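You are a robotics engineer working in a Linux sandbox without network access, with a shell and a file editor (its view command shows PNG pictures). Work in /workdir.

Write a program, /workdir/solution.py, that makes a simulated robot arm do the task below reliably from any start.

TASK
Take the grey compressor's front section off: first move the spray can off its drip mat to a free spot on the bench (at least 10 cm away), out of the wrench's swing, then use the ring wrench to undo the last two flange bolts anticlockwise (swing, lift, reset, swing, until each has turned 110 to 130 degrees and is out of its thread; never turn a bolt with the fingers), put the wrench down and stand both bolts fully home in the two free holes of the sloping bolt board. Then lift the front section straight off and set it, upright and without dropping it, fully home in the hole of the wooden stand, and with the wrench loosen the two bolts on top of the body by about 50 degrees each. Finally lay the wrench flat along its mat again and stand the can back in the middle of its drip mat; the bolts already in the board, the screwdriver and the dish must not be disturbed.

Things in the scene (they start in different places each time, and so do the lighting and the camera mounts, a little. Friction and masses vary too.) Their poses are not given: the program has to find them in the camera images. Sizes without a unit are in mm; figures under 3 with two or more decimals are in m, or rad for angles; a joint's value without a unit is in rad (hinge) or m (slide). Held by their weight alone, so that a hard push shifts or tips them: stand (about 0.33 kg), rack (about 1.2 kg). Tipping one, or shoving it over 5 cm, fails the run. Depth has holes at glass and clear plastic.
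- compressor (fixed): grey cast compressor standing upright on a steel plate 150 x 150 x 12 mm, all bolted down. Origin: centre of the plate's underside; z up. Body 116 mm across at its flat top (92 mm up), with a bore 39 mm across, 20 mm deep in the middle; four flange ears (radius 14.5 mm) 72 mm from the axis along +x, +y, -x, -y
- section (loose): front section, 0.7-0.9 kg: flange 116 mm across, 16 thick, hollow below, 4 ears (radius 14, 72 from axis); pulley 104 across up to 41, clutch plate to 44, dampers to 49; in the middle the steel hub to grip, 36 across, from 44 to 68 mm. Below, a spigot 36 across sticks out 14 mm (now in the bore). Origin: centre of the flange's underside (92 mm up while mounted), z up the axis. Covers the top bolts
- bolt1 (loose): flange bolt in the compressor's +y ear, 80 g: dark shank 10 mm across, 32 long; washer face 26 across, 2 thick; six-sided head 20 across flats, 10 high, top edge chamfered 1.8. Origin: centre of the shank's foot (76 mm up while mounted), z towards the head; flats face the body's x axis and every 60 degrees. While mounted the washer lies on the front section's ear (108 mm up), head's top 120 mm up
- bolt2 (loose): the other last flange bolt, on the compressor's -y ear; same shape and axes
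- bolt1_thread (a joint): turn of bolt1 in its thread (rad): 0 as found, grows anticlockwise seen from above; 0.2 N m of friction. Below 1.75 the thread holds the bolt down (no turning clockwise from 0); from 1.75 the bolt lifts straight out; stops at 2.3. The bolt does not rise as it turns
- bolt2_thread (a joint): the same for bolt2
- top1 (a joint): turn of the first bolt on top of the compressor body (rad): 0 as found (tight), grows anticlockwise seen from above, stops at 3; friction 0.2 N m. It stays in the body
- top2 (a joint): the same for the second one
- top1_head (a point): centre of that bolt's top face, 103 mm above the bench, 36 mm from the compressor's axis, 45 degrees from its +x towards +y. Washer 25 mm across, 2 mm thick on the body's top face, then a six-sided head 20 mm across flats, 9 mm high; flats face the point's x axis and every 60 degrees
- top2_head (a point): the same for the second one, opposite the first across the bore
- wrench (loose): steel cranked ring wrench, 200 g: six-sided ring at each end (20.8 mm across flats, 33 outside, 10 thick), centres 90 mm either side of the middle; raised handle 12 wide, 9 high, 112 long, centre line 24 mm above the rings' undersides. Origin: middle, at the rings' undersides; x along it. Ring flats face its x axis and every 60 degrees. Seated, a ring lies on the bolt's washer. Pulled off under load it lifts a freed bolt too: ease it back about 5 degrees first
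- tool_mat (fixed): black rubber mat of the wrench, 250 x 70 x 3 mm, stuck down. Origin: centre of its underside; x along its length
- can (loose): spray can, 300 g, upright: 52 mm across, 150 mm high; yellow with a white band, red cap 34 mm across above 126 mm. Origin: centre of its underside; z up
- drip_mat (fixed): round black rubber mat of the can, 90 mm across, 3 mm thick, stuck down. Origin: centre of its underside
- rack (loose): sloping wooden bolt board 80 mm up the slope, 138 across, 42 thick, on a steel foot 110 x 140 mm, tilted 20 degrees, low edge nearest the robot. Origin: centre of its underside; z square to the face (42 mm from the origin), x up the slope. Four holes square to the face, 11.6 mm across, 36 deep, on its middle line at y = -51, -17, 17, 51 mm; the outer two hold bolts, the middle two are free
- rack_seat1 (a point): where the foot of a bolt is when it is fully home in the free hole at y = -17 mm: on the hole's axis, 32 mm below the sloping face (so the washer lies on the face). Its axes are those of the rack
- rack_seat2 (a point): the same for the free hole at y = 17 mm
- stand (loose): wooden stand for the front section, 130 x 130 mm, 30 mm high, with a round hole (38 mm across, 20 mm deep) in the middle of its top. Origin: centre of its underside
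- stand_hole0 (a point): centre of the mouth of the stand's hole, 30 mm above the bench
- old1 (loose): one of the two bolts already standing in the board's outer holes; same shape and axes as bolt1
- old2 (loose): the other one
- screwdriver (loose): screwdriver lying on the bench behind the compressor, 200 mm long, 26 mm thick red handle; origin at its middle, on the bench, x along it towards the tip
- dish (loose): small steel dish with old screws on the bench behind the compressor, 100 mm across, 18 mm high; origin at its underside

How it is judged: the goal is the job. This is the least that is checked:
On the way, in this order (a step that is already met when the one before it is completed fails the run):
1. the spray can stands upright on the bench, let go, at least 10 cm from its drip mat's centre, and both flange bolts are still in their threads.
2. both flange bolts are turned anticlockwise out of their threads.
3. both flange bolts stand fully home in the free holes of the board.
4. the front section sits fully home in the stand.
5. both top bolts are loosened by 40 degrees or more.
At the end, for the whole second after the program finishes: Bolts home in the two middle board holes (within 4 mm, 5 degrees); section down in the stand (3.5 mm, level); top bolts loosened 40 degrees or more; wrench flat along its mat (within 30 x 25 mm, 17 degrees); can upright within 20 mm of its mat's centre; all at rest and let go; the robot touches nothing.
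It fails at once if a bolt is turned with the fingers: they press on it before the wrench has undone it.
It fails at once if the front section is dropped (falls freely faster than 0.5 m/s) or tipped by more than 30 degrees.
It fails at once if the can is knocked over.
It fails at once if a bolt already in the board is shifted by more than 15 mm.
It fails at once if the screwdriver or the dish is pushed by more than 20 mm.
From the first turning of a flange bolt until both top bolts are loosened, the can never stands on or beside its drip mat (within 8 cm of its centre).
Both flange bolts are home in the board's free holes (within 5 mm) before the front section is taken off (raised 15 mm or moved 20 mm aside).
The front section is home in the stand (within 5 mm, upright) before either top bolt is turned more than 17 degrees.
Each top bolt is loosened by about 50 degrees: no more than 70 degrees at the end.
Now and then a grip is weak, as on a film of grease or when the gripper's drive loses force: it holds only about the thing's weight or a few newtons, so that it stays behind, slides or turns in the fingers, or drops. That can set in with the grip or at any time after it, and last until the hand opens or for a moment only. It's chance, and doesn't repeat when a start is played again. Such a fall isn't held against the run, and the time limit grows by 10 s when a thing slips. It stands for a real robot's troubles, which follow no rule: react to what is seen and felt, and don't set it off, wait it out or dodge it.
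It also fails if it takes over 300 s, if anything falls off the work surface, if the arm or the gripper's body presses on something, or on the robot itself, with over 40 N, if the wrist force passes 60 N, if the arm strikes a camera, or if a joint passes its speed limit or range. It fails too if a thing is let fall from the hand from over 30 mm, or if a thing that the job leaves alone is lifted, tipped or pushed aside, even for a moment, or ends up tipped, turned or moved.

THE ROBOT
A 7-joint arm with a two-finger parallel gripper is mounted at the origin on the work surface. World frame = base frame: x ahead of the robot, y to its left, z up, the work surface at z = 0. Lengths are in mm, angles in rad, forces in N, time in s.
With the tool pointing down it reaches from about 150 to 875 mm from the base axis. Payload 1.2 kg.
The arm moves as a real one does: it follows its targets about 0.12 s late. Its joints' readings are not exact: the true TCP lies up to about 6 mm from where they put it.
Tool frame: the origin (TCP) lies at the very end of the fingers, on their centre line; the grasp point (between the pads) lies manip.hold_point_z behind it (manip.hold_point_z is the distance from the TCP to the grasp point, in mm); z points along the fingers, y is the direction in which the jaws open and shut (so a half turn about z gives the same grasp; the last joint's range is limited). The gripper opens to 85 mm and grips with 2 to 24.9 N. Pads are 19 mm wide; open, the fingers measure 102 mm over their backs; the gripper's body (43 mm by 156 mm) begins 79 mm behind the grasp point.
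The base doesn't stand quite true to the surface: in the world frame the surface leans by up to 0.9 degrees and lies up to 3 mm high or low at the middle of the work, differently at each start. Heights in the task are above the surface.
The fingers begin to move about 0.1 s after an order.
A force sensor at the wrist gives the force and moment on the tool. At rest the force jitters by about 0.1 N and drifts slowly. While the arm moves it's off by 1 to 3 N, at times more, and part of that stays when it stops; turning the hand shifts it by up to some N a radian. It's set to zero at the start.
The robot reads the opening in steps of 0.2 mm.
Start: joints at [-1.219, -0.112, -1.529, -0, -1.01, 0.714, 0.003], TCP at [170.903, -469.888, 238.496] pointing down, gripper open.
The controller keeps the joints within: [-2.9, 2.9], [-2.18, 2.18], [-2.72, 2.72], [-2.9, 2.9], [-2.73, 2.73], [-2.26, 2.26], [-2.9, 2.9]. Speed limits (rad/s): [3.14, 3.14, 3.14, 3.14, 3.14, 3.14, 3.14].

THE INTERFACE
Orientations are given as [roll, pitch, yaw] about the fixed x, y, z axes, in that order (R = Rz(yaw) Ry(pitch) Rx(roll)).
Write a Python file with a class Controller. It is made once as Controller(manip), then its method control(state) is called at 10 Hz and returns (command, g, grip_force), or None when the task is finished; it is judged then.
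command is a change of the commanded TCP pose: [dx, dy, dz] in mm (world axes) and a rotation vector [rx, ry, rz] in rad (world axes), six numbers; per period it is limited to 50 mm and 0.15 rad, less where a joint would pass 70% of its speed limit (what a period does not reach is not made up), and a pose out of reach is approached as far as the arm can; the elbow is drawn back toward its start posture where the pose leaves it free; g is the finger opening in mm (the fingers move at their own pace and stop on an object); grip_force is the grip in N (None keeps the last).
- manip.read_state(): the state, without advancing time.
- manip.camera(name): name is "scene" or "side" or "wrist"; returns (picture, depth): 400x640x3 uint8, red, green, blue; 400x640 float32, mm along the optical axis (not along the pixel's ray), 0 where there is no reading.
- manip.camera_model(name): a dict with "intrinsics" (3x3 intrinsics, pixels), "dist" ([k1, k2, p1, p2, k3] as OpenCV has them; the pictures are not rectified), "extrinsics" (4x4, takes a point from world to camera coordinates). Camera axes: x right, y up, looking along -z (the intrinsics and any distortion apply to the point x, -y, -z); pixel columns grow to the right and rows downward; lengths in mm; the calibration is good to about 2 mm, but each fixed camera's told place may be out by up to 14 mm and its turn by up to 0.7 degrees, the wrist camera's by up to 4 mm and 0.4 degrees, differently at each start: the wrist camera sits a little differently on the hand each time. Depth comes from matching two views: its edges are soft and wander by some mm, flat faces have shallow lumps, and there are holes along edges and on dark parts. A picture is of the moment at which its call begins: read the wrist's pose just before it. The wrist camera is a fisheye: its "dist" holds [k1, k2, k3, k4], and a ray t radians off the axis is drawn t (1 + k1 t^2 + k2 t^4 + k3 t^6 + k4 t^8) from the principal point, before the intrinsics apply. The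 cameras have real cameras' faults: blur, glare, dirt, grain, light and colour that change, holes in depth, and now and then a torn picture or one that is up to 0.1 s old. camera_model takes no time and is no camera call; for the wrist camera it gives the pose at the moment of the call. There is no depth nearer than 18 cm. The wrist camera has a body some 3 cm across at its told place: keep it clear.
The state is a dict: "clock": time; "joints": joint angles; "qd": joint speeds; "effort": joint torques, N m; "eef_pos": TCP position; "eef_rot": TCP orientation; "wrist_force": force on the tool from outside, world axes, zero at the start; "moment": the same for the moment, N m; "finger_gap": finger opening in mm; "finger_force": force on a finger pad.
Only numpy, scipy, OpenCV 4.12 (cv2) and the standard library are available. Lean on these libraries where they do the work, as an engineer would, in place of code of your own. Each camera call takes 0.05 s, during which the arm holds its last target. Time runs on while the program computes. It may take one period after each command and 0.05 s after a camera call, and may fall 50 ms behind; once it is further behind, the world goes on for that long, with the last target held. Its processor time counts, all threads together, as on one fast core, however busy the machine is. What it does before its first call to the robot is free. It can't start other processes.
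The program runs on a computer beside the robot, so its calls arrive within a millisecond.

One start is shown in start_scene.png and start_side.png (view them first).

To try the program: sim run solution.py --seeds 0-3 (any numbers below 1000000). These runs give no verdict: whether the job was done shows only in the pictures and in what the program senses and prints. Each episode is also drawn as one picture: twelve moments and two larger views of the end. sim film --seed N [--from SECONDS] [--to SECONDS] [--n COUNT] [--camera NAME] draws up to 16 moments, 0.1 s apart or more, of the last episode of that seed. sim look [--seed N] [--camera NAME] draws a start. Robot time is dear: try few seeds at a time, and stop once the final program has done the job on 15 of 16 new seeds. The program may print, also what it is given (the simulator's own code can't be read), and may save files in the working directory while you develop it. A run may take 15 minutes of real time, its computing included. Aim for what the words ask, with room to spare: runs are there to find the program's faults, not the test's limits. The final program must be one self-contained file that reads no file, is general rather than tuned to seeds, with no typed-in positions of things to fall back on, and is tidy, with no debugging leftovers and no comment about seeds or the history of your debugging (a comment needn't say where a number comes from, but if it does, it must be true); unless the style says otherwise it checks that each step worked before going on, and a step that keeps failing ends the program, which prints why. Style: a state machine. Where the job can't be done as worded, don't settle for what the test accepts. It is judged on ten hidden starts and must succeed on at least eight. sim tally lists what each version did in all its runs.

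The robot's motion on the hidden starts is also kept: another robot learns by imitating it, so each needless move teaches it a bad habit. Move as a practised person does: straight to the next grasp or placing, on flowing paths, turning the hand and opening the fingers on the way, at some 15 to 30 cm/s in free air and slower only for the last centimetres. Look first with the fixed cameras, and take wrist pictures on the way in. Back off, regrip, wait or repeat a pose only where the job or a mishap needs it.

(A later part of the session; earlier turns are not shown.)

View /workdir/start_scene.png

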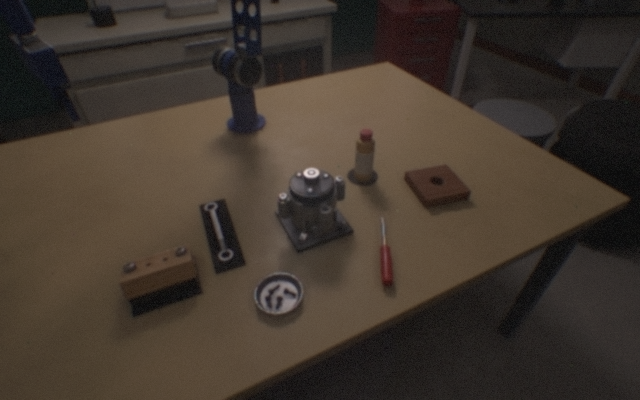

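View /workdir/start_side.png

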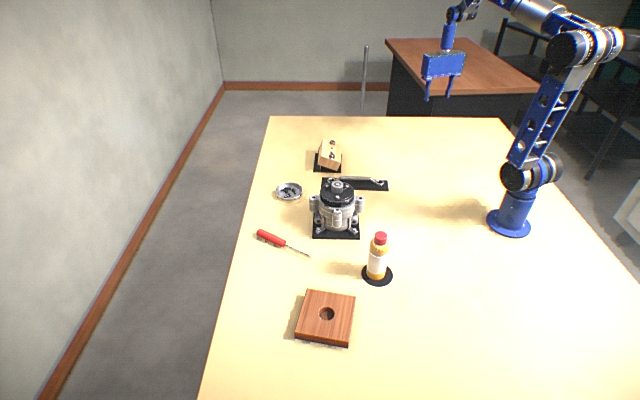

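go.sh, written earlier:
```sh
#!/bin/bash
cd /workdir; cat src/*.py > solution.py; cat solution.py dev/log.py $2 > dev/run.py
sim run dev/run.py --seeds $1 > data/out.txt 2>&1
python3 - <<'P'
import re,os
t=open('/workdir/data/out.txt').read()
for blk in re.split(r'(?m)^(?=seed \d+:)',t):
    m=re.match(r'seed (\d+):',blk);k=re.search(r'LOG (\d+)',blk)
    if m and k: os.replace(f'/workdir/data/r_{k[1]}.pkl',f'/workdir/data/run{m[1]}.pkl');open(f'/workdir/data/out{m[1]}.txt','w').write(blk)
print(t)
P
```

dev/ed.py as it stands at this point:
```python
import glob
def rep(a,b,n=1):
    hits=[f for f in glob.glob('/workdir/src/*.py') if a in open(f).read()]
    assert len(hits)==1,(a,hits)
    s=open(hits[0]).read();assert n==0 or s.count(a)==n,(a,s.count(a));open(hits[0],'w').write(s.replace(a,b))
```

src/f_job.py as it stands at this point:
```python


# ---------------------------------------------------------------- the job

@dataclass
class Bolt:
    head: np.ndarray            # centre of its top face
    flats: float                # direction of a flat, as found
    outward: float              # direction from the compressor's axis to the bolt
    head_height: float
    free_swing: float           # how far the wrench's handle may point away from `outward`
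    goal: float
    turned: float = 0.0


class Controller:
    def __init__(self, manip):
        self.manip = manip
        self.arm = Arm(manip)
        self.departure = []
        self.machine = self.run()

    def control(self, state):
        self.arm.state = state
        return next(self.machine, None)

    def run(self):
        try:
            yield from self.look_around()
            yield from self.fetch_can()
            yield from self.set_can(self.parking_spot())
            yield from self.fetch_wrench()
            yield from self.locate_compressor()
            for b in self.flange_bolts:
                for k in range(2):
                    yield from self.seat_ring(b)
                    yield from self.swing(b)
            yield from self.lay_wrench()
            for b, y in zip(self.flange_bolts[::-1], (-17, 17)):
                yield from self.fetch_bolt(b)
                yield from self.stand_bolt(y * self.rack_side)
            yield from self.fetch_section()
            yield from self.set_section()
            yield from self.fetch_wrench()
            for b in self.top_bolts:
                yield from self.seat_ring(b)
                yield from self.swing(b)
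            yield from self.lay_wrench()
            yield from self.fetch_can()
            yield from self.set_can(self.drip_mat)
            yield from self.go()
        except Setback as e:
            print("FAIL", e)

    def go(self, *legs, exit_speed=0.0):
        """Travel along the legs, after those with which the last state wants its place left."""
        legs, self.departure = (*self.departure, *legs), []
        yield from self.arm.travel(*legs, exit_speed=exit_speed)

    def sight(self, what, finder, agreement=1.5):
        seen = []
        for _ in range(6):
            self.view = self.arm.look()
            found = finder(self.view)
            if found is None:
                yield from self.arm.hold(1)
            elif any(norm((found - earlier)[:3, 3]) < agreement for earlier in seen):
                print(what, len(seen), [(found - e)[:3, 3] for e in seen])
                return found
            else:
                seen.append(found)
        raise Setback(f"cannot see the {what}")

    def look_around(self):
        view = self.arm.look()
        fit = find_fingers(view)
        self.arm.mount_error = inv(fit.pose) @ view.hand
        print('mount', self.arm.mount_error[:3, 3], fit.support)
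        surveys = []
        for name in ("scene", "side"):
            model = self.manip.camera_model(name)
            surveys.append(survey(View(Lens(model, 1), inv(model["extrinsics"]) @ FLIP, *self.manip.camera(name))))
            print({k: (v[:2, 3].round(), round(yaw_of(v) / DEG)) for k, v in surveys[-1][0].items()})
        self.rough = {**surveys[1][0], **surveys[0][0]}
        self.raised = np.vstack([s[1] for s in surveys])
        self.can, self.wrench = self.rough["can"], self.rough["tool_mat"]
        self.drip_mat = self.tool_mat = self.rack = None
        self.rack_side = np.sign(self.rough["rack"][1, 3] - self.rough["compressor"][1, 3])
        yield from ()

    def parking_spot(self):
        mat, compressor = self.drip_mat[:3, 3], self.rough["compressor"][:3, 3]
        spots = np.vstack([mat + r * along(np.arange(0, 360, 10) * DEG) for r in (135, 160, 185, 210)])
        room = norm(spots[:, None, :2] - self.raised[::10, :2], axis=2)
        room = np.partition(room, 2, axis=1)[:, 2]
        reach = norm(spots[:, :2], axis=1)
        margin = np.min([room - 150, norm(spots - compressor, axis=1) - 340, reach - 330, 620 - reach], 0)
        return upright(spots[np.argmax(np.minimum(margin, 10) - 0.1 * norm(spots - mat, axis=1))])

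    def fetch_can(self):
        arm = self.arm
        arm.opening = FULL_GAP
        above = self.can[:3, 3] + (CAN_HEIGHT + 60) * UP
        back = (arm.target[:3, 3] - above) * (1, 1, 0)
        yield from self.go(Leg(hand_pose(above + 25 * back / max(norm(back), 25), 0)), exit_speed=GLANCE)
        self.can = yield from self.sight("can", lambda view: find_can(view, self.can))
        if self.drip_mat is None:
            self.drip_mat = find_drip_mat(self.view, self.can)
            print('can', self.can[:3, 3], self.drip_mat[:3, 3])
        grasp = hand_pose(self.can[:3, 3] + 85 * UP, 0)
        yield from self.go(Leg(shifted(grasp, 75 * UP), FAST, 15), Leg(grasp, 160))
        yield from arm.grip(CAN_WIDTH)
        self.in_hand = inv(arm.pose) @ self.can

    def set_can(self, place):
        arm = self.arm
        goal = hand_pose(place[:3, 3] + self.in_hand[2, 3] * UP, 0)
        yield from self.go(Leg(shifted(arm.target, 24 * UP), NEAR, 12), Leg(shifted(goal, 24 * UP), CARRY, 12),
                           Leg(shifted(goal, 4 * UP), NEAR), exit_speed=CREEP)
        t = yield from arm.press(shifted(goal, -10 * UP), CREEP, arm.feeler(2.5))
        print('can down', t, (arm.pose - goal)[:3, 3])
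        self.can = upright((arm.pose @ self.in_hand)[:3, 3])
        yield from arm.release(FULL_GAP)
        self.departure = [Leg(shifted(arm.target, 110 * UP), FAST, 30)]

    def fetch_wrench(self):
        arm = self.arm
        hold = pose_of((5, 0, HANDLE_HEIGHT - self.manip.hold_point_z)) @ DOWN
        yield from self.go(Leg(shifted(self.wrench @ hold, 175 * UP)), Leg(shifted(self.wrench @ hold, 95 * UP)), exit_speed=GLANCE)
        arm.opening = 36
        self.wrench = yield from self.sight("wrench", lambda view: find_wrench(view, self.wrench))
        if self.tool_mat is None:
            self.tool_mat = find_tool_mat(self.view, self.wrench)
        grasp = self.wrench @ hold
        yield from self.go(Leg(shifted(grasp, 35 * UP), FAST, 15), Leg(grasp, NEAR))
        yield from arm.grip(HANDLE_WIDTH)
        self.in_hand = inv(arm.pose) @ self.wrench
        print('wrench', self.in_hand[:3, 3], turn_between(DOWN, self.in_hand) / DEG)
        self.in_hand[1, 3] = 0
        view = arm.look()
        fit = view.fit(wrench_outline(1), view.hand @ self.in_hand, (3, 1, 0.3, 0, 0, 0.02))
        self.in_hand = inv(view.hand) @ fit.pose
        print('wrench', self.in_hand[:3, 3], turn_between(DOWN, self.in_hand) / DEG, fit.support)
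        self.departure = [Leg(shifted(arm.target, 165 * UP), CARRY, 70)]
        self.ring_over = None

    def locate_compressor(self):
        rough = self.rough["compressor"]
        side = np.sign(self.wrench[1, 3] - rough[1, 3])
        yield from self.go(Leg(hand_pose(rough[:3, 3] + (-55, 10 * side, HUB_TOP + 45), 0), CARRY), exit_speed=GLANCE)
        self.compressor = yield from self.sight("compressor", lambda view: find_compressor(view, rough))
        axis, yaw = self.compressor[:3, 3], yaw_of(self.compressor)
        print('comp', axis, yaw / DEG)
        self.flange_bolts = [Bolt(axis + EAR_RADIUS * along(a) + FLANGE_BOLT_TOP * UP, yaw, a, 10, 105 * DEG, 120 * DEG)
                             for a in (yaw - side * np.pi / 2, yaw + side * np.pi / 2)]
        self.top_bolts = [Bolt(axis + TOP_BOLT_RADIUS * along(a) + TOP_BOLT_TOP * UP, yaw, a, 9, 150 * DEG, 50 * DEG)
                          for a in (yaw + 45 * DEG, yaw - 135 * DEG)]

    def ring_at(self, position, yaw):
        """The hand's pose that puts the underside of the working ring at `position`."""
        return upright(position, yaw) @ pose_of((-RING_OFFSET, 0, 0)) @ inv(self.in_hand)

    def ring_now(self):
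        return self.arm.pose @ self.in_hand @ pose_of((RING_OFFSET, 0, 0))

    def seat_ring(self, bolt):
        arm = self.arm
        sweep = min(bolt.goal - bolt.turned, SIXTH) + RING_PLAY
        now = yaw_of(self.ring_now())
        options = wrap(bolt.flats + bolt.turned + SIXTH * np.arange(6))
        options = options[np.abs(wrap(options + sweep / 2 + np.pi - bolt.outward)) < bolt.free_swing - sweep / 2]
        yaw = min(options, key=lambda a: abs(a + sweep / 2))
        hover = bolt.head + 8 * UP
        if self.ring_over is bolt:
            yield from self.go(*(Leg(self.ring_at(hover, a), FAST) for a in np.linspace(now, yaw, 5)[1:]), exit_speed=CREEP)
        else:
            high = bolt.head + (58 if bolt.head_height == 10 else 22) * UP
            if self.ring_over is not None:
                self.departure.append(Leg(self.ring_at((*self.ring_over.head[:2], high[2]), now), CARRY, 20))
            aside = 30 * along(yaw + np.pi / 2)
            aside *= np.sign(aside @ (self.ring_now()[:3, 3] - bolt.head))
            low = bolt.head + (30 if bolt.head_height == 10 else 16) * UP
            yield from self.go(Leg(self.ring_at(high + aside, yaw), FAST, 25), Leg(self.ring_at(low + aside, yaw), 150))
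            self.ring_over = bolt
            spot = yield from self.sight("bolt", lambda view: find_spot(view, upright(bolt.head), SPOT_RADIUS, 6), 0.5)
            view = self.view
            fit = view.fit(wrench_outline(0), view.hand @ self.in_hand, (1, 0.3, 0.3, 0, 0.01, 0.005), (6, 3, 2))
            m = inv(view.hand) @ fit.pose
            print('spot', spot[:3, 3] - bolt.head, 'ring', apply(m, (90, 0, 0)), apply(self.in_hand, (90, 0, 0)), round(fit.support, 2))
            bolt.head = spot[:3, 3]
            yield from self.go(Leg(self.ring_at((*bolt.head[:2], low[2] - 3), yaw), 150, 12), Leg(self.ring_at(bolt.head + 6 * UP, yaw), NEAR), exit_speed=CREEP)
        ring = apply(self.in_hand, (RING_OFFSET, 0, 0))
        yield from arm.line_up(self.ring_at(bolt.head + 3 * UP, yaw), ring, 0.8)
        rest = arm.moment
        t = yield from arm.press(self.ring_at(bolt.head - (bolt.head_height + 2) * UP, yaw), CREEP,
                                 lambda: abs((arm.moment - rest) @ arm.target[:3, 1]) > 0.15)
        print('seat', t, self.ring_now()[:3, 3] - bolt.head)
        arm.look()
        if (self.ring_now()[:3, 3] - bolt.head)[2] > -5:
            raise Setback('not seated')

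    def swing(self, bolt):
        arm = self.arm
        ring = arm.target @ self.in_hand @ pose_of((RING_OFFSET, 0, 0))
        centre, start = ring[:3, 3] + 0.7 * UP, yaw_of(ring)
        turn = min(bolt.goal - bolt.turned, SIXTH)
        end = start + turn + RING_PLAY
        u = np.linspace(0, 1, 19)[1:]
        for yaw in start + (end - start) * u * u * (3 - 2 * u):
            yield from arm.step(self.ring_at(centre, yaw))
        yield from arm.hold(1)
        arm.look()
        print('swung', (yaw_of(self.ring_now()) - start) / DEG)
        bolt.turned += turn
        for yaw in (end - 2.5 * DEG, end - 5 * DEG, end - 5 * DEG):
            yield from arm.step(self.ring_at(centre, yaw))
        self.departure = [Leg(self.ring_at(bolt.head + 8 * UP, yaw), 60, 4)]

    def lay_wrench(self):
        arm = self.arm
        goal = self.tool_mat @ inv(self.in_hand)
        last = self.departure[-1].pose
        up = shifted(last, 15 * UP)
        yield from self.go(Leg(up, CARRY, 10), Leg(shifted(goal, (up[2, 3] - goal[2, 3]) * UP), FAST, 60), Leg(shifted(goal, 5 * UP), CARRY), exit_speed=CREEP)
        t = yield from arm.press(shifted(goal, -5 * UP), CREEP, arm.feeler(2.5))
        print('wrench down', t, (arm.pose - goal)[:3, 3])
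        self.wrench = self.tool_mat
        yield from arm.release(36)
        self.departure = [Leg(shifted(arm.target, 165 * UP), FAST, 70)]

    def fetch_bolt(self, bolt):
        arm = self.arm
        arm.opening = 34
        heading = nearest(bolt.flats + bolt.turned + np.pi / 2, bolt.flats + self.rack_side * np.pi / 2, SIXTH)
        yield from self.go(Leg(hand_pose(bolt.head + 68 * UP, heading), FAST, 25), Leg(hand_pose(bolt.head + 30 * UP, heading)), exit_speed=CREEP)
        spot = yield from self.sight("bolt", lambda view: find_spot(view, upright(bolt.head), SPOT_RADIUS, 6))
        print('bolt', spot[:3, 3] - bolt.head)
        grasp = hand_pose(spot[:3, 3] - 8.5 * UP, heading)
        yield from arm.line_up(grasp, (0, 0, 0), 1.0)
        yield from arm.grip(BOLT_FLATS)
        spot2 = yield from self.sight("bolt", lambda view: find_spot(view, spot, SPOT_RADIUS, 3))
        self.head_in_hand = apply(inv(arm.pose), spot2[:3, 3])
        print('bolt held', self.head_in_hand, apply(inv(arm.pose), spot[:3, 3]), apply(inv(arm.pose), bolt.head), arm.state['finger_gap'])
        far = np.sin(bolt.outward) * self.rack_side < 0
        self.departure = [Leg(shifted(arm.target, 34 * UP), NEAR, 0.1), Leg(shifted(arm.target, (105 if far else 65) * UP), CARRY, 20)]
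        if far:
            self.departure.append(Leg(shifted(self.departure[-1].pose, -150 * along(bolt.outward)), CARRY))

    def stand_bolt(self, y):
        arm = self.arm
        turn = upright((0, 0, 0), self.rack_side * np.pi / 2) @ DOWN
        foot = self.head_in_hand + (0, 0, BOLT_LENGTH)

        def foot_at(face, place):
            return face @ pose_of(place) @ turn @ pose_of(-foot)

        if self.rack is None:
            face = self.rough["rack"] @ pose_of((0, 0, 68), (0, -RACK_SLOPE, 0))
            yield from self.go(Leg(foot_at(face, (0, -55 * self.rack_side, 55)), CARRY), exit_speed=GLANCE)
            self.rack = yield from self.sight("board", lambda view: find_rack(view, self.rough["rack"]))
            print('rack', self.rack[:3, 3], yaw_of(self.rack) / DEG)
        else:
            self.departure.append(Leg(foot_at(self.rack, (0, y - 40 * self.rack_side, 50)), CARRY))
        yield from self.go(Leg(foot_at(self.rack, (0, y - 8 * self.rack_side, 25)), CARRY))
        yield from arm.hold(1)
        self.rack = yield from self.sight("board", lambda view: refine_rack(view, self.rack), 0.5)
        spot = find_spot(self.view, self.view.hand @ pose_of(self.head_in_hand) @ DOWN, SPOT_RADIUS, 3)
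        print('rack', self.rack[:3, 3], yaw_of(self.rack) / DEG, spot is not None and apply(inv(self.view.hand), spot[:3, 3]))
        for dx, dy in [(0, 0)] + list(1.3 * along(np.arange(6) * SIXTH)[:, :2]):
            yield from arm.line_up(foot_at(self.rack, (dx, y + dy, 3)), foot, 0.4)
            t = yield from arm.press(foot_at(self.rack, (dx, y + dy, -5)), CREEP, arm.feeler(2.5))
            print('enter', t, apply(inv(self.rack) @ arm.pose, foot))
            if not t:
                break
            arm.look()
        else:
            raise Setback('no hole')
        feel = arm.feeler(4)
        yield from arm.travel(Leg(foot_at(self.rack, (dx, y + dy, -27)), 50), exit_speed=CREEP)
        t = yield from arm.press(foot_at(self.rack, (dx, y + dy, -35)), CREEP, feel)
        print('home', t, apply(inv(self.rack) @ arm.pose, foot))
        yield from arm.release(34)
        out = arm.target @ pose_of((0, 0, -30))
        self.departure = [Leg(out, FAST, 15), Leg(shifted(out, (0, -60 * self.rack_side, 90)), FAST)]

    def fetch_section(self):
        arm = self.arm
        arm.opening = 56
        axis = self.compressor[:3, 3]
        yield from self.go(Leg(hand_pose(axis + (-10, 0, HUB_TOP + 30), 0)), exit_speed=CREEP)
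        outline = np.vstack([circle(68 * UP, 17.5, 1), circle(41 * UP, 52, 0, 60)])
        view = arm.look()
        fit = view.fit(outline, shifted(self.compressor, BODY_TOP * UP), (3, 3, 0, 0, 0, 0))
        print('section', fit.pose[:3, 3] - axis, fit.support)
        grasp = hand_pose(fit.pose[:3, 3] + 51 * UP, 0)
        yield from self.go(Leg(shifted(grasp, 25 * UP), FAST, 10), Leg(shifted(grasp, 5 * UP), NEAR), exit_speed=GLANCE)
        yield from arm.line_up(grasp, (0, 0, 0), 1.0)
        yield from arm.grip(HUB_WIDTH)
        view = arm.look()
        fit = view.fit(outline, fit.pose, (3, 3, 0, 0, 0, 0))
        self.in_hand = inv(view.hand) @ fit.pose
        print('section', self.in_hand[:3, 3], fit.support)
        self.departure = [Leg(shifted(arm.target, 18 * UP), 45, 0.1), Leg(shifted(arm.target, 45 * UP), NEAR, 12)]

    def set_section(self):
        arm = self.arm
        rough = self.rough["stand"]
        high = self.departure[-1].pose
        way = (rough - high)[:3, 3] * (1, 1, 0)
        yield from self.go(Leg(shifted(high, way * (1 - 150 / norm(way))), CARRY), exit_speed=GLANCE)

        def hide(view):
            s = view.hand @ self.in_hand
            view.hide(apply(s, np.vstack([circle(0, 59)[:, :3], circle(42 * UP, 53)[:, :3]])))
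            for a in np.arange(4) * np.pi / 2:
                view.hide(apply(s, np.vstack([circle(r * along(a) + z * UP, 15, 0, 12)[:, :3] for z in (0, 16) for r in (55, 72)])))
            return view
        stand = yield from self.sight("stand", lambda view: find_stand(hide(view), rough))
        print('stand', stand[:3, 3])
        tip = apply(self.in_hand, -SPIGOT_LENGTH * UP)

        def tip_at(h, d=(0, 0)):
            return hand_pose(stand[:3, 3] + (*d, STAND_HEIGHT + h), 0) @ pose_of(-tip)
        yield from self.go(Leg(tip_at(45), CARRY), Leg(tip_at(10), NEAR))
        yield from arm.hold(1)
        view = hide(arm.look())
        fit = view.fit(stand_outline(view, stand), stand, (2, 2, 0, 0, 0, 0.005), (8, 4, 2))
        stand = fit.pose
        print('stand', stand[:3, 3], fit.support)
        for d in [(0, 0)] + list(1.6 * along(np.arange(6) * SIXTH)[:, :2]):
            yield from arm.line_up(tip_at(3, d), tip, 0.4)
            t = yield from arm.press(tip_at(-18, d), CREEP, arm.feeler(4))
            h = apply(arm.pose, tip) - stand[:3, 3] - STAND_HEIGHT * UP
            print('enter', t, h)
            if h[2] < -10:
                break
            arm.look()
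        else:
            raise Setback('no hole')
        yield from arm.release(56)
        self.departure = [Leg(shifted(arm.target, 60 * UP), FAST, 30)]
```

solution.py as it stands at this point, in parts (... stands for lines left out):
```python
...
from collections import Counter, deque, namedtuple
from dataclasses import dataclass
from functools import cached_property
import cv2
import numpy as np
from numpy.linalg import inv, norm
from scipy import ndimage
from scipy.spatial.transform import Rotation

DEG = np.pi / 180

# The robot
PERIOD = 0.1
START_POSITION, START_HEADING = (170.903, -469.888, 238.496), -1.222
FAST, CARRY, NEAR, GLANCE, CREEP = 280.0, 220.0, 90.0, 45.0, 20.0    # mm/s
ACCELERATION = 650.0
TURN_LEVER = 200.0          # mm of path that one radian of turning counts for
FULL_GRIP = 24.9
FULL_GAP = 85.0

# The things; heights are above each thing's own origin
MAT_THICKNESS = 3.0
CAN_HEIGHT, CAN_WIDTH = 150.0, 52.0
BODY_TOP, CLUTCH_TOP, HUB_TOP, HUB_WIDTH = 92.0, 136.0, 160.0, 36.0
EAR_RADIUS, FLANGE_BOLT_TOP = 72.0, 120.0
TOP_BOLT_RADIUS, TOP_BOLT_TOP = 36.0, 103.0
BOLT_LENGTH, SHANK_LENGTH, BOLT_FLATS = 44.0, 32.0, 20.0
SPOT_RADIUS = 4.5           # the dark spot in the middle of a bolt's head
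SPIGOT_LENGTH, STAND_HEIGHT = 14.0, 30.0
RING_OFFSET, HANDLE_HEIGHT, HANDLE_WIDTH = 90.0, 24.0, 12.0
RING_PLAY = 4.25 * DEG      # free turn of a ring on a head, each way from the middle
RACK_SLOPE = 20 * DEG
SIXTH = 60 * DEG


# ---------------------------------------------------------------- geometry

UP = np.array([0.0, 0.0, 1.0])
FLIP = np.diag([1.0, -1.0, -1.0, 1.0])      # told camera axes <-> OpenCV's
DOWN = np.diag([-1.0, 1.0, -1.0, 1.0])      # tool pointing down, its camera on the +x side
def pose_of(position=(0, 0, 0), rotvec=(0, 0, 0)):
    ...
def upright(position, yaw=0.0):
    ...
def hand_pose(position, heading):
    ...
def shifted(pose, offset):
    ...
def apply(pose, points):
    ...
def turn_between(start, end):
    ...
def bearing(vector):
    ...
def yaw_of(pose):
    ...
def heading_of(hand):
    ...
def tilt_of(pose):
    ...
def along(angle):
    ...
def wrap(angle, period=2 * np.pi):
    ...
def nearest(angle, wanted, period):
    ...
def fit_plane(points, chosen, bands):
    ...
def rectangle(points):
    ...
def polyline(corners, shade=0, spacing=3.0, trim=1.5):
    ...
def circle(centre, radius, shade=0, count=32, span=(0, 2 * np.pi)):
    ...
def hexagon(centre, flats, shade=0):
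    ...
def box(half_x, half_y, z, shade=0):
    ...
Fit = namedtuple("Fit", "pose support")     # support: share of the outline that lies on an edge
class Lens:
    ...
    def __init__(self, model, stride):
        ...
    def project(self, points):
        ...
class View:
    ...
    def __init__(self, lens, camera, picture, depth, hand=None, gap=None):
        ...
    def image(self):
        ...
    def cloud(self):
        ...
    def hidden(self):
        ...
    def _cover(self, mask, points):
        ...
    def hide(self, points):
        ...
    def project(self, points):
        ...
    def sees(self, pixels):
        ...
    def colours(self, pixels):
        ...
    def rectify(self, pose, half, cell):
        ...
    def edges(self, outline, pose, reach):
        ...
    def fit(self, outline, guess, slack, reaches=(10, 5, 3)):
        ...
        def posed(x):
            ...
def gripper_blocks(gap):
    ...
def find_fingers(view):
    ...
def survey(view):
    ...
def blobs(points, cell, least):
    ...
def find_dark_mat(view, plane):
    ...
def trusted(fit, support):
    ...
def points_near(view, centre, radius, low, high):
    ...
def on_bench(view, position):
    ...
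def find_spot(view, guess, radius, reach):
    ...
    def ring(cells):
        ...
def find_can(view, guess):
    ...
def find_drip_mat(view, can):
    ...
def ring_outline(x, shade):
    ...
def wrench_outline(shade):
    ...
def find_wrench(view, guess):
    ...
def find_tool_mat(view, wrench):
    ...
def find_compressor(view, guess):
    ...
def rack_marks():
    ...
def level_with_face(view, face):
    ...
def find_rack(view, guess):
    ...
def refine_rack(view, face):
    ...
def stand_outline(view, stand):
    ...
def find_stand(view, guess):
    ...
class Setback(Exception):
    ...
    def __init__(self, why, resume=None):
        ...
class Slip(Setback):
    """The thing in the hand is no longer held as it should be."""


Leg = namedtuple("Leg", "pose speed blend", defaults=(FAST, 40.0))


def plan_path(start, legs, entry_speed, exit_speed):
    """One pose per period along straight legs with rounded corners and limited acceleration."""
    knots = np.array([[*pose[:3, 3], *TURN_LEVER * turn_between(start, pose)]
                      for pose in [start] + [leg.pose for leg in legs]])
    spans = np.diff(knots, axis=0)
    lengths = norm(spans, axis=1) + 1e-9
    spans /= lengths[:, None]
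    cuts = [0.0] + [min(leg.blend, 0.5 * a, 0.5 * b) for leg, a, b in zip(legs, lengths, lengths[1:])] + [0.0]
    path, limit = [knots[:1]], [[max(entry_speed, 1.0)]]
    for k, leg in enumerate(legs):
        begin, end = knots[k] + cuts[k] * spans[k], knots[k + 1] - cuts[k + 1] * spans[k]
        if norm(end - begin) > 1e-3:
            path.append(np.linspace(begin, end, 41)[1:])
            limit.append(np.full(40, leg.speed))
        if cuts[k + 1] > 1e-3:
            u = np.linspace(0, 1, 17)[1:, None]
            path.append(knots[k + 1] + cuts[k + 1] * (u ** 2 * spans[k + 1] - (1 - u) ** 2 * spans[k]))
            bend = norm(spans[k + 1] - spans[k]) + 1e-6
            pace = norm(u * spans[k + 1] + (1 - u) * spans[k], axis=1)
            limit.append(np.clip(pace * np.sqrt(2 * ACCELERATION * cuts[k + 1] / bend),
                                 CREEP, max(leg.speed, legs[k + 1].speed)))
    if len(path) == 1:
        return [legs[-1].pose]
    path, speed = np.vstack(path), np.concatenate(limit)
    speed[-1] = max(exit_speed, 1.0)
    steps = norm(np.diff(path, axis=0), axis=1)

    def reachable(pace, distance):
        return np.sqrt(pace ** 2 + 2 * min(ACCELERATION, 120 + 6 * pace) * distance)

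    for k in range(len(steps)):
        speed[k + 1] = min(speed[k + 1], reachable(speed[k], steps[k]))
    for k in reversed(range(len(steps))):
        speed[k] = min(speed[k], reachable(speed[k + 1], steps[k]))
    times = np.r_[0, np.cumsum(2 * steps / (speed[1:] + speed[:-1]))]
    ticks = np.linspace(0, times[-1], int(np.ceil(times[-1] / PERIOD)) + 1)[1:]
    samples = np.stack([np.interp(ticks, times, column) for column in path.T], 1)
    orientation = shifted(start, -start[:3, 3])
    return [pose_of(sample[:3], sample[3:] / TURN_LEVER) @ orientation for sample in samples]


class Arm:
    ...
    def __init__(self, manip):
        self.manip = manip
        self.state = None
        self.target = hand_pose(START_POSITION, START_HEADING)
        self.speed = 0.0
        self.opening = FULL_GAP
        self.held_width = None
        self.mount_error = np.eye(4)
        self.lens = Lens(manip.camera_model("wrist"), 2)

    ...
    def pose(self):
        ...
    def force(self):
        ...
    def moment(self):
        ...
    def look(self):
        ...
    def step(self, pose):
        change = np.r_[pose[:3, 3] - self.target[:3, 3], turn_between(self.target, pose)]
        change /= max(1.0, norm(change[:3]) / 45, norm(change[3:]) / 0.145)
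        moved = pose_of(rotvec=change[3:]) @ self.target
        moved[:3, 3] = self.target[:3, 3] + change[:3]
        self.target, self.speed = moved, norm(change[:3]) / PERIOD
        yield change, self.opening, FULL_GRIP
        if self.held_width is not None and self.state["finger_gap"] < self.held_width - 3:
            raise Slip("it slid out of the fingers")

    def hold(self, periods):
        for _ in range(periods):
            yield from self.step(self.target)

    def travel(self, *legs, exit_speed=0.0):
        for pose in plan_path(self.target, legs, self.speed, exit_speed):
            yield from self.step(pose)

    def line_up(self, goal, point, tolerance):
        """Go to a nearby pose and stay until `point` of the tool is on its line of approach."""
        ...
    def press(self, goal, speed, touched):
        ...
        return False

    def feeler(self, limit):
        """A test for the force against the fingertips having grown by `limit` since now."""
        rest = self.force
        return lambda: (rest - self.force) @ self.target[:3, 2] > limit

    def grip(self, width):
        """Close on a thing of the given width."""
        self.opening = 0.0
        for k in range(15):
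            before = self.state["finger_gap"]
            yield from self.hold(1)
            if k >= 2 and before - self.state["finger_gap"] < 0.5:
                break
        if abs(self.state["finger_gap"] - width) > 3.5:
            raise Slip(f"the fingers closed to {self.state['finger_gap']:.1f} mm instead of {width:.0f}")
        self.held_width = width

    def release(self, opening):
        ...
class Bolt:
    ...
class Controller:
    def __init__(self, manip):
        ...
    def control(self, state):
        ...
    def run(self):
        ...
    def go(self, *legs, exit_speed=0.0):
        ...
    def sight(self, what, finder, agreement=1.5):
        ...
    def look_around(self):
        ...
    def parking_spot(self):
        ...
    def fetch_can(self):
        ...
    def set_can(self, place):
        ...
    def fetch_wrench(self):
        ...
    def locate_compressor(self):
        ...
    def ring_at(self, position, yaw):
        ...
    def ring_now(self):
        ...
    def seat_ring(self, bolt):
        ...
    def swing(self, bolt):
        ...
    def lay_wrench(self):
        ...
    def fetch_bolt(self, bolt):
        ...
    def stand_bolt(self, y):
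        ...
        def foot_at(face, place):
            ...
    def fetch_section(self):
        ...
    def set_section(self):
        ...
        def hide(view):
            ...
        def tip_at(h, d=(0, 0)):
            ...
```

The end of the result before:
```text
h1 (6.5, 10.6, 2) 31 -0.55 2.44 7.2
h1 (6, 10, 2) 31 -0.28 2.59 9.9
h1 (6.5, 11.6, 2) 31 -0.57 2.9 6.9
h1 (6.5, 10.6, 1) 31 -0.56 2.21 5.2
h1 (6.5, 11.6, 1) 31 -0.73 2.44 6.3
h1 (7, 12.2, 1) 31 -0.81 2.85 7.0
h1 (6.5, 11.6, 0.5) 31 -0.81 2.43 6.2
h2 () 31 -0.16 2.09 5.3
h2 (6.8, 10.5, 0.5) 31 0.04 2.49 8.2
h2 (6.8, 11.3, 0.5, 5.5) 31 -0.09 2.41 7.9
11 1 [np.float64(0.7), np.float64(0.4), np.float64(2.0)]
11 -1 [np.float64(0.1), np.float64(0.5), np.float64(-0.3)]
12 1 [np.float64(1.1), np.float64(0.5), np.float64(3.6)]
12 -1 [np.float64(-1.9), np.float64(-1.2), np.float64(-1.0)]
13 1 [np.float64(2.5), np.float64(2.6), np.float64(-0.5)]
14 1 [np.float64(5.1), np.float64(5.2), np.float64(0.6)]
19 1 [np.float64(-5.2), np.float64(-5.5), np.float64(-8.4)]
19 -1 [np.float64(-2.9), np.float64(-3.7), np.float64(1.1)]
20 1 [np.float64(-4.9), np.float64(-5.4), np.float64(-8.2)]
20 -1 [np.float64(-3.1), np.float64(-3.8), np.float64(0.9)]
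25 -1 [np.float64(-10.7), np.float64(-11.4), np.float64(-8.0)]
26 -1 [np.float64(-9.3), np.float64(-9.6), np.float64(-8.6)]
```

```bash
cd /workdir; cat >> dev/ed.py <<'E'
def cut(a,b,new):
    hits=[f for f in glob.glob('/workdir/src/*.py') if a in open(f).read()]
    assert len(hits)==1,(a,hits)
    s=open(hits[0]).read();i=s.index(a);j=s.index(b,i+1) if b else len(s);open(hits[0],'w').write(s[:i]+new+s[j:])
E
PYTHONPATH=dev python3 - <<'E'
from ed import *
import re
rep("def plan_path(start, legs, entry_speed, exit_speed):","def plan_path(start, legs):")
rep("[[max(entry_speed, 1.0)]]","[[CREEP]]")
rep("speed[-1] = max(exit_speed, 1.0)","speed[-1] = min(speed[-1], CREEP)")
rep("min(ACCELERATION, 120 + 6 * pace)","min(ACCELERATION, 200 + 9 * pace)")
rep("ACCELERATION = 650.0","ACCELERATION = 850.0")
cut("    ticks = np.linspace(0, times","    orientation =","""    ticks = np.linspace(0, times[-1], int(np.ceil(times[-1] / PERIOD)) + 1)
    samples = np.stack([np.interp(np.r_[ticks, times[-1]], times, column) for column in path.T], 1)
    samples = ndimage.uniform_filter1d(samples, 3, axis=0, mode="nearest")     # keeps the wrist from ringing
""")
cut("    def travel(self","    def grip(self",'''    def travel(self, *legs, until=None):
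        """Follow the legs; returns True if `until` ended the move early."""
        for pose in plan_path(self.target, legs):
            yield from self.step(pose)
            if until and until():
                lead = apply(inv(self.target), self.pose[:3, 3])[2]
                yield from self.step(self.target @ pose_of(lead * UP))
                return True
        return False

    def settle(self, point, tolerance):
        """Stay until `point` of the tool has come to rest on its line of approach."""
        for _ in range(12):
            misses = [apply(inv(self.target) @ pose, point) - point for pose in self.trail]
            if norm(misses[-1][:2]) < tolerance and norm((misses[-1] - misses[0])[:2]) < 1.5 * tolerance:
                break
            yield from self.hold(1)

    def feeler(self, limit, place=None):
        """A test for the force against the fingertips having grown by `limit`, near `place` if given."""
        free = deque([self.force], maxlen=7)

        def touched():
            if place is not None and norm((self.pose - place)[:3, 3]) > 8:
                free.append(self.force)
                return False
            return (np.median(free, 0) - self.force) @ self.target[:3, 2] > limit

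        return touched

''')
rep("        self.speed = 0.0\n","        self.trail = deque(maxlen=2)\n")
rep("""        self.target, self.speed = moved, norm(change[:3]) / PERIOD
        yield change, self.opening, FULL_GRIP
""","""        self.target = moved
        yield change, self.opening, FULL_GRIP
        self.trail.append(self.pose)
""")
s=open('src/f_job.py').read()
s=re.sub(r", exit_speed=(GLANCE|CREEP|0.0|exit_speed)","",s)
open('src/f_job.py','w').write(s)
rep("RING_PLAY = 4.25 * DEG      # free turn of a ring on a head, each way from the middle","RING_PLAY = 9.5 * DEG       # how far the hand turns, from a centred ring, before the bolt follows")
rep("def go(self, *legs):","def go(self, *legs, until=None):")
rep("        yield from self.arm.travel(*legs)","        return (yield from self.arm.travel(*legs, until=until))")
cut("        yield from self.go(Leg(shifted(arm.target, 24","        print('can down'","""        t = yield from self.go(Leg(shifted(arm.target, 3 * UP), CREEP), Leg(shifted(arm.target, 24 * UP), NEAR, 12), Leg(shifted(goal, 24 * UP), CARRY, 12),
                           Leg(shifted(goal, 3 * UP), NEAR, 0), Leg(shifted(goal, -10 * UP), CREEP), until=arm.feeler(2, goal))
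""")
rep("self.departure = [Leg(shifted(arm.target, 165 * UP), CARRY, 70)]","self.departure = [Leg(shifted(arm.target, 4 * UP), CREEP, 0), Leg(shifted(arm.target, 165 * UP), CARRY, 70)]")
cut("        hover = bolt.head + 8","    def fetch_bolt",'''        hover = bolt.head + 4 * UP
        if self.ring_over is bolt:
            legs = [Leg(self.ring_at(hover + 3 * UP, a), FAST) for a in np.linspace(now, yaw, 6)[1:-1]]
        else:
            high = bolt.head + (58 if bolt.head_height == 10 else 22) * UP
            if self.ring_over is not None:
                self.departure.append(Leg(self.ring_at((*self.ring_over.head[:2], high[2]), now), CARRY, 20))
            legs = [Leg(self.ring_at(high, yaw), FAST, 20)]
        yield from self.go(*legs, Leg(self.ring_at(hover, yaw), 150))
        self.ring_over = bolt
        ring = apply(self.in_hand, (RING_OFFSET, 0, 0))
        for twist in (0, -5, 5, -10, 10, -20, 20, 30):
            yield from arm.settle(ring, 1.2)
            view = arm.look()
            self.track_wrench(view)
            spot = find_spot(view, upright(bolt.head), SPOT_RADIUS, 4)
            if spot is not None:
                print('spot', spot[:3, 3] - bolt.head)
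                bolt.head = spot[:3, 3]
            yield from self.go(Leg(self.ring_at(bolt.head + 1.5 * UP, yaw + twist * DEG), NEAR))
            yield from arm.settle(ring, 0.5)
            t = yield from self.go(Leg(shifted(arm.target, -(bolt.head_height + 6) * UP), CREEP), until=arm.feeler(1.3))
            view = arm.look()
            self.track_wrench(view)
            print('seat', t, self.ring_now()[:3, 3] - bolt.head)
            if (self.ring_now()[:3, 3] - bolt.head)[2] < -6:
                return
            yield from self.go(Leg(self.ring_at(hover, yaw), NEAR))
        raise Setback('not seated')

    def track_wrench(self, view):
        grip = pose_of((5, 0, HANDLE_HEIGHT))
        outline = wrench_outline(0)
        outline = outline[outline[:, 0] > -35]
        outline[:, :3] -= grip[:3, 3]
        fit = view.fit(outline, view.hand @ self.in_hand @ grip, (0.2, 0.2, 0.2, 0.01, 0.05, 0.02), (8, 4, 2))
        self.in_hand = inv(view.hand) @ fit.pose @ inv(grip)
        print('   ring', apply(self.in_hand, (90, 0, 0)), turn_between(DOWN, self.in_hand) / DEG, round(fit.support, 2))

    def swing(self, bolt):
        arm = self.arm
        ring = self.ring_now()
        centre, start = ring[:3, 3] + 1.5 * UP, yaw_of(ring)
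        turn = min(bolt.goal - bolt.turned, SIXTH)
        end = start + turn + RING_PLAY
        u = np.linspace(0, 1, 17)[1:]
        for yaw in start + (end - start) * u * u * (3 - 2 * u):
            yield from arm.step(self.ring_at(centre, yaw))
        yield from arm.hold(1)
        arm.look()
        print('swung', (yaw_of(self.ring_now()) - start) / DEG)
        bolt.turned += turn
        yaw = end - 7 * DEG
        self.departure = [Leg(self.ring_at(centre, yaw), NEAR, 0.1), Leg(self.ring_at((*centre[:2], bolt.head[2] + 7), yaw), 45, 4)]

    def lay_wrench(self):
        arm = self.arm
        goal = self.tool_mat @ inv(self.in_hand)
        last = self.departure[-1].pose
        up = shifted(last, 15 * UP)
        t = yield from self.go(Leg(up, CARRY, 10), Leg(shifted(goal, (up[2, 3] - goal[2, 3]) * UP), FAST, 60), Leg(shifted(goal, 3 * UP), CARRY, 0),
                               Leg(shifted(goal, -7 * UP), CREEP), until=arm.feeler(2.5, goal))
        print('wrench down', t, (arm.pose - goal)[:3, 3])
        self.wrench = self.tool_mat
        yield from arm.release(36)
        self.departure = [Leg(shifted(arm.target, 165 * UP), FAST, 70)]

''')
rep("        yield from arm.line_up(grasp, (0, 0, 0), 1.0)\n        yield from arm.grip(BOLT","        yield from self.go(Leg(grasp, NEAR))\n        yield from arm.settle((0, 0, 0), 1.2)\n        yield from arm.grip(BOLT")
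rep("Leg(shifted(grasp, 5 * UP), NEAR))\n        yield from arm.line_up(grasp, (0, 0, 0), 1.0)","Leg(grasp, NEAR))\n        yield from arm.settle((0, 0, 0), 1.2)")
rep("""            yield from arm.line_up(foot_at(self.rack, (dx, y + dy, 3)), foot, 0.4)
            t = yield from arm.press(foot_at(self.rack, (dx, y + dy, -5)), CREEP, arm.feeler(2.5))
""","""            yield from self.go(Leg(foot_at(self.rack, (dx, y + dy, 3)), NEAR))
            yield from arm.settle(foot, 0.4)
            arm.look()
            t = yield from self.go(Leg(foot_at(self.rack, (dx, y + dy, -5)), CREEP), until=arm.feeler(2.5))
""")
rep("""        yield from arm.travel(Leg(foot_at(self.rack, (dx, y + dy, -27)), 50))
        t = yield from arm.press(foot_at(self.rack, (dx, y + dy, -35)), CREEP, feel)
""","""        t = yield from arm.travel(Leg(foot_at(self.rack, (dx, y + dy, -29)), 50, 0), Leg(foot_at(self.rack, (dx, y + dy, -37)), CREEP), until=feel)
""")
rep("""            yield from arm.line_up(tip_at(3, d), tip, 0.4)
            t = yield from arm.press(tip_at(-18, d), CREEP, arm.feeler(4))
""","""            yield from self.go(Leg(tip_at(3, d), NEAR))
            yield from arm.settle(tip, 0.4)
            t = yield from self.go(Leg(tip_at(-20, d), CREEP), until=arm.feeler(4))
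""")
rep("[Leg(shifted(arm.target, 34 * UP), NEAR, 0.1),","[Leg(shifted(arm.target, 4 * UP), CREEP, 0), Leg(shifted(arm.target, 34 * UP), NEAR, 0),")
rep("[Leg(shifted(arm.target, 18 * UP), 45, 0.1),","[Leg(shifted(arm.target, 18 * UP), CREEP, 0),")
E
time dev/go.sh 4-5
```

```text
seed 4: ran (91.51 s, 1.21 s of it while the program computed)
  peaks (forces smoothed over 0.04 s; joint_speed as a share of its limit): {'wrist_N': 8.49, 'joint_speed': 0.46}
  printed:
    LOG 249984
       0.0 mount [ 0.94 -0.86 -2.58] 0.93125
       0.0 {'can': (array([470., 197.]), 0), 'rack': (array([581., 377.]), -10), 'stand': (array([ 576., -354.]), 4), 'compressor': (array([592.,  -2.]), 0), 'tool_mat': (array([ 515., -215.]), 0)}
       0.0 {'stand': (array([ 589., -363.]), 87), 'can': (array([474., 203.]), 0), 'compressor': (array([594.,  -0.]), 0), 'rack': (array([590., 355.]), -5), 'tool_mat': (array([ 520., -225.]), 0)}
       4.8 can 1 [array([ 0.33,  0.51, -0.08])]
       4.8 can [471.19 207.51   7.23] [473.43 212.62   7.23]
       9.0 can down True [ 0.91  0.22 -1.99]
      12.5 wrench 1 [array([ 0.06, -0.04,  0.02])]
      14.1 wrench [ 5.36  0.34 12.84] [-0.05  0.06 -0.06]
      14.1 wrench [ 5.87  0.23 12.78] [-0.05  0.06  0.32] 0.5825242718446602
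      16.4 compressor 1 [array([-0.36,  1.04, -0.62])]
      16.4 comp [594.49   6.17   3.53] -10.634779229029329
      18.6    ring [-84.08  -0.56  13.49] [-0.05  0.47  0.5 ] 0.89
      18.6 spot [-0.63 -1.29  0.  ]
      20.1    ring [-84.51  -0.73  11.72] [-0.03 -0.71  0.58] 0.85
      20.1 seat True [ 0.43 -0.3  -9.93]
      21.8 swung 68.95570899320518
      24.1    ring [-84.47  -0.56  12.13] [-0.03 -0.44  0.47] 0.9
      24.1 spot [-1.03 -0.62  0.  ]
      25.9    ring [-84.89  -0.7   10.03] [ 0.04 -1.82  0.52] 0.9
      25.9 seat True [ 0.48 -0.28 -9.61]
      27.7 swung 68.91283797283697
      30.1    ring [-84.93  -0.42  11.25] [-0.14 -1.03  0.4 ] 0.69
      30.1 spot [ 4.72 -4.92  0.  ]
      31.3    ring [-85.56  -0.45   9.55] [-0.32 -2.18  0.47] 0.9
      31.3 seat True [ 1.93 -0.12 -0.06]
      32.0    ring [-85.3   -0.33  11.14] [-0.47 -1.13  0.45] 0.74
      32.0 spot [-4.51  2.87  0.  ]
      33.8    ring [-85.47  -0.32  10.12] [-0.51 -1.8   0.44] 0.85
      33.8 seat True [  1.13  -0.08 -10.78]
      35.5 swung 68.82733378737203
      37.9    ring [-85.37  -0.39  11.35] [-0.67 -1.    0.55] 0.8
      37.9 spot [-0.01 -0.31  0.  ]
      39.7    ring [-85.35  -0.42  10.74] [-0.63 -1.39  0.57] 0.89
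      39.7 seat True [  0.23   0.01 -10.22]
      41.5 swung 68.87713923474745
      44.5 wrench down True [ 0.76 -0.09  0.03]
      47.3 bolt 1 [array([0.35, 0.23, 0.  ])]
      47.3 bolt [1.17 1.05 0.  ]
      48.6 bolt 1 [array([ 0.02, -0.  ,  0.  ])]
      48.6 bolt held [ 0.9  -0.2  -8.18] [ 0.11 -0.27 -8.18] [ 1.36  0.69 -8.18] 19.634999999999998
      52.1 board 1 [array([ 0.06, -0.03,  0.04])]
      52.1 rack [584.35 373.77  64.67] -6.646033695091164
      53.0 board 1 [array([-0.08,  0.02, -0.06])]
      53.0 rack [584.26 373.36  64.64] -6.682319523012309 [ 0.97 -0.11 -8.18]
      54.6 enter False [  1.22 -16.66  -2.97]
      55.7 home True [  0.1  -16.88 -32.96]
      58.1 bolt 1 [array([-0.01, -0.  ,  0.  ])]
      58.1 bolt [ 1.94 -0.36  0.  ]
      59.4 bolt 1 [array([0.03, 0.  , 0.  ])]
      59.4 bolt held [ 0.59 -0.16 -8.29] [ 0.14 -0.04 -8.29] [ 0.15  1.94 -8.29] 19.634999999999998
      62.4 board 1 [array([ 0.04, -0.04, -0.01])]
      62.4 rack [583.43 373.4   64.32] -6.590030663174088 [ 0.63 -0.06 -8.29]
      64.0 enter False [ 1.32 17.59 -3.16]
      65.1 home True [  0.14  17.36 -32.48]
      68.1 section [-0.21 -1.23 92.  ] 0.8795180722891566
      69.4 section [-0.02  0.09 51.18] 0.7543859649122807
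      72.1 stand 1 [array([-0.17,  0.02,  0.04])]
      72.1 stand [ 591.47 -347.11    4.14]
      73.8 stand [ 593.21 -347.91    4.14] 0.7575757575757576
      76.4 enter True [  1.    -0.68 -13.21]
      78.5 wrench 1 [array([ 0.02, -0.01,  0.04])]
      80.1 wrench [ 5.41  0.41 12.85] [-0.07  0.06 -0.05]
      80.1 wrench [ 5.76  0.24 12.81] [-0.07  0.06  0.29] 0.5490196078431373
      83.4    ring [-83.67  -0.97  15.49] [-0.08  1.79  0.81] 0.75
      83.4 spot [-0.37 -1.44  0.  ]
      86.2    ring [-84.44  -1.16  12.98] [-0.12  0.1   0.9 ] 0.88
      86.2 seat True [-0.22 -0.01 -9.71]
      87.9 swung 58.94193940791694
    Traceback (most recent call last):
      File "/workdir/dev/run.py", line 1054, in control
        try: return _C.control(s,st)
                    ~~~~~~~~~~^^^^^^
      File "/workdir/dev/run.py", line 702, in control
        return next(self.machine, None)
      File "/workdir/dev/run.py", line 723, in run
        yield from self.seat_ring(b)
      File "/workdir/dev/run.py", line 862, in seat_ring
        view = arm.look()
      File "/workdir/dev/run.py", line 612, in look
        return View(self.lens, camera, *self.manip.camera("wrist"), hand, self.state["finger_gap"])
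      File "/workdir/dev/run.py", line 1042, in _init
        _w(('view',s.n,_S.get('t',0),dict(intrinsics=lens.matrix,dist=lens.dist),camera,picture,(depth*20).clip(0,65535).astype('u2'),hand,gap))
        ~~^^^^^^^^^^^^^^^^^^^^^^^^^^^^^^^^^^^^^^^^^^^^^^^^^^^^^^^^^^^^^^^^^^^^^^^^^^^^^^^^^^^^^^^^^^^^^^^^^^^^^^^^^^^^^^^^^^^^^^^^^^^^^^^^^^^^^^
      File "/workdir/dev/run.py", line 1038, in _w
        _pk.dump(x,_S['f']); _S['f'].flush()
        ~~~~~~~~^^^^^^^^^^^
    OSError: [Errno 27] File too large
seed 5: ran (81.78 s, 0.97 s of it while the program computed)
  peaks (forces smoothed over 0.04 s; joint_speed as a share of its limit): {'wrist_N': 11.61, 'joint_speed': 0.47}
  printed:
    LOG 249347
       0.2 mount [ 2.95  0.01 -1.14] 0.93125
       0.2 {'can': (array([483., 190.]), 0), 'stand': (array([577., 354.]), 164), 'rack': (array([ 580., -377.]), -8), 'compressor': (array([598.,  -0.]), 0), 'tool_mat': (array([ 510., -230.]), 6)}
       0.2 {'rack': (array([ 578., -366.]), -6), 'can': (array([475., 217.]), 0), 'compressor': (array([591.,  23.]), 0), 'stand': (array([578., 360.]), 73), 'tool_mat': (array([ 510., -215.]), 0)}
       4.5 can 1 [array([ 0.06,  0.  , -0.02])]
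       4.5 can [469.02 210.01   6.35] [468.23 211.76   6.35]
       8.7 can down True [ 0.75  0.17 -4.11]
      12.1 wrench 1 [array([ 0.2 , -0.28,  0.02])]
      13.7 wrench [ 5.3   0.21 12.86] [-0.03  0.04 -0.13]
      13.7 wrench [ 5.97 -0.1  12.78] [-0.03  0.04  0.06] 0.5463917525773195
      16.3 compressor 1 [array([-0.05,  0.02, -0.52])]
      16.3 comp [589.65  14.87   0.92] -5.399068536216418
      18.4    ring [-84.32  -0.47  12.21] [-0.01 -0.4   0.27] 0.61
      18.4 spot [-1.27 -0.01  0.  ]
      19.9    ring [-84.51  -0.53  11.4 ] [ 0.06 -0.94  0.38] 0.76
      19.9 seat True [ 0.11 -0.12 -9.42]
      21.7 swung 68.89005941351104
      24.0    ring [-84.3   -0.52  12.57] [ 0.06 -0.17  0.42] 0.6
      24.0 spot [ 3.65 -4.28  0.  ]
      25.4    ring [-85.09  -0.5   10.14] [ 0.12 -1.81  0.45] 0.55
      25.4 seat True [ 2.24 -0.09  0.46]
      26.2    ring [-84.86  -0.41  11.19] [ 0.12 -1.11  0.41] 0.56
      27.9    ring [-85.69  -0.4    8.62] [ 0.1  -2.83  0.44] 0.63
      27.9 seat True [ 2.16 -0.17  0.37]
      28.5    ring [-84.32  -0.29  13.79] [-0.06  0.62  0.44] 0.62
      28.5 spot [-3.6   4.52  0.  ]
      30.5    ring [-85.04  -0.6   11.01] [-0.15 -1.24  0.64] 0.88
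      30.5 seat True [-0.67 -0.97 -9.69]
      32.2 swung 68.86706270932036
      35.2    ring [-85.41   0.09   9.78] [-0.35 -2.06  0.14] 0.75
      37.0    ring [-85.46   0.02   9.45] [-0.47 -2.27  0.14] 0.88
      37.0 seat False [  0.16  -0.18 -13.15]
      38.7 swung 68.7626003454121
      41.2    ring [-85.86   0.16   8.32] [-0.63 -3.01  0.01] 0.81
      43.1    ring [-85.71   0.08   8.51] [-0.62 -2.87  0.03] 0.87
      43.1 seat True [  0.36  -0.13 -13.23]
      44.9 swung 68.82609955943299
      48.0 wrench down True [1.14 0.66 0.1 ]
      51.0 bolt 1 [array([-0.01,  0.01,  0.  ])]
      51.0 bolt [0.04 0.58 0.  ]
      52.3 bolt 1 [array([ 0.  , -0.01,  0.  ])]
      52.3 bolt held [-0.35 -0.06 -8.33] [-0.01 -0.2  -8.33] [-0.59 -0.18 -8.33] 19.404
      54.9 board 1 [array([ 0.02,  0.05, -0.03])]
      54.9 rack [ 573.17 -359.33   58.35] -7.851126764327848
      55.8 board 1 [array([-0.05, -0.01, -0.  ])]
      55.8 rack [ 573.3  -359.94   58.34] -7.976265809358643 [-0.51 -0.35 -8.33]
      57.7 enter True [ 0.29 15.03 -1.01]
      59.7 enter True [ 2.67 14.6   0.4 ]
      61.1 enter True [ 1.76 15.85  0.43]
      63.3 enter True [ 0.45 15.42  0.19]
      65.4 enter False [-0.26 15.78 -2.92]
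      66.5 home True [ -0.49  16.15 -31.  ]
      69.4 bolt 1 [array([-0.02, -0.08,  0.  ])]
      69.4 bolt [0.42 0.87 0.  ]
      70.7 bolt 1 [array([-0.02, -0.  ,  0.  ])]
      70.7 bolt held [-0.24 -0.22 -8.26] [-0.05 -0.23 -8.26] [-0.96 -0.56 -8.26] 19.634999999999998
      74.5 board 1 [array([ 0.09, -0.01, -0.06])]
      74.5 rack [ 573.58 -360.26   58.4 ] -7.934352526491828 [-0.18 -0.47 -8.26]
      76.1 enter False [  0.85 -17.98  -3.41]
      77.3 home True [  0.32 -17.28 -33.21]
    Traceback (most recent call last):
      File "/workdir/dev/run.py", line 1054, in control
        try: return _C.control(s,st)
                    ~~~~~~~~~~^^^^^^
      File "/workdir/dev/run.py", line 702, in control
        return next(self.machine, None)
      File "/workdir/dev/run.py", line 719, in run
        yield from self.fetch_section()
      File "/workdir/dev/run.py", line 979, in fetch_section
        view = arm.look()
      File "/workdir/dev/run.py", line 612, in look
        return View(self.lens, camera, *self.manip.camera("wrist"), hand, self.state["finger_gap"])
      File "/workdir/dev/run.py", line 1042, in _init
        _w(('view',s.n,_S.get('t',0),dict(intrinsics=lens.matrix,dist=lens.dist),camera,picture,(depth*20).clip(0,65535).astype('u2'),hand,gap))
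        ~~^^^^^^^^^^^^^^^^^^^^^^^^^^^^^^^^^^^^^^^^^^^^^^^^^^^^^^^^^^^^^^^^^^^^^^^^^^^^^^^^^^^^^^^^^^^^^^^^^^^^^^^^^^^^^^^^^^^^^^^^^^^^^^^^^^^^^^
      File "/workdir/dev/run.py", line 1038, in _w
        _pk.dump(x,_S['f']); _S['f'].flush()
        ~~~~~~~~^^^^^^^^^^^
    OSError: [Errno 27] File too large
seed 4 drawn, picture: /workdir/pics/film_17_4.png
seed 5 drawn, picture: /workdir/pics/film_17_5.png
2 run


real	5m3.633s
user	0m0.108s
sys	0m0.057s
```

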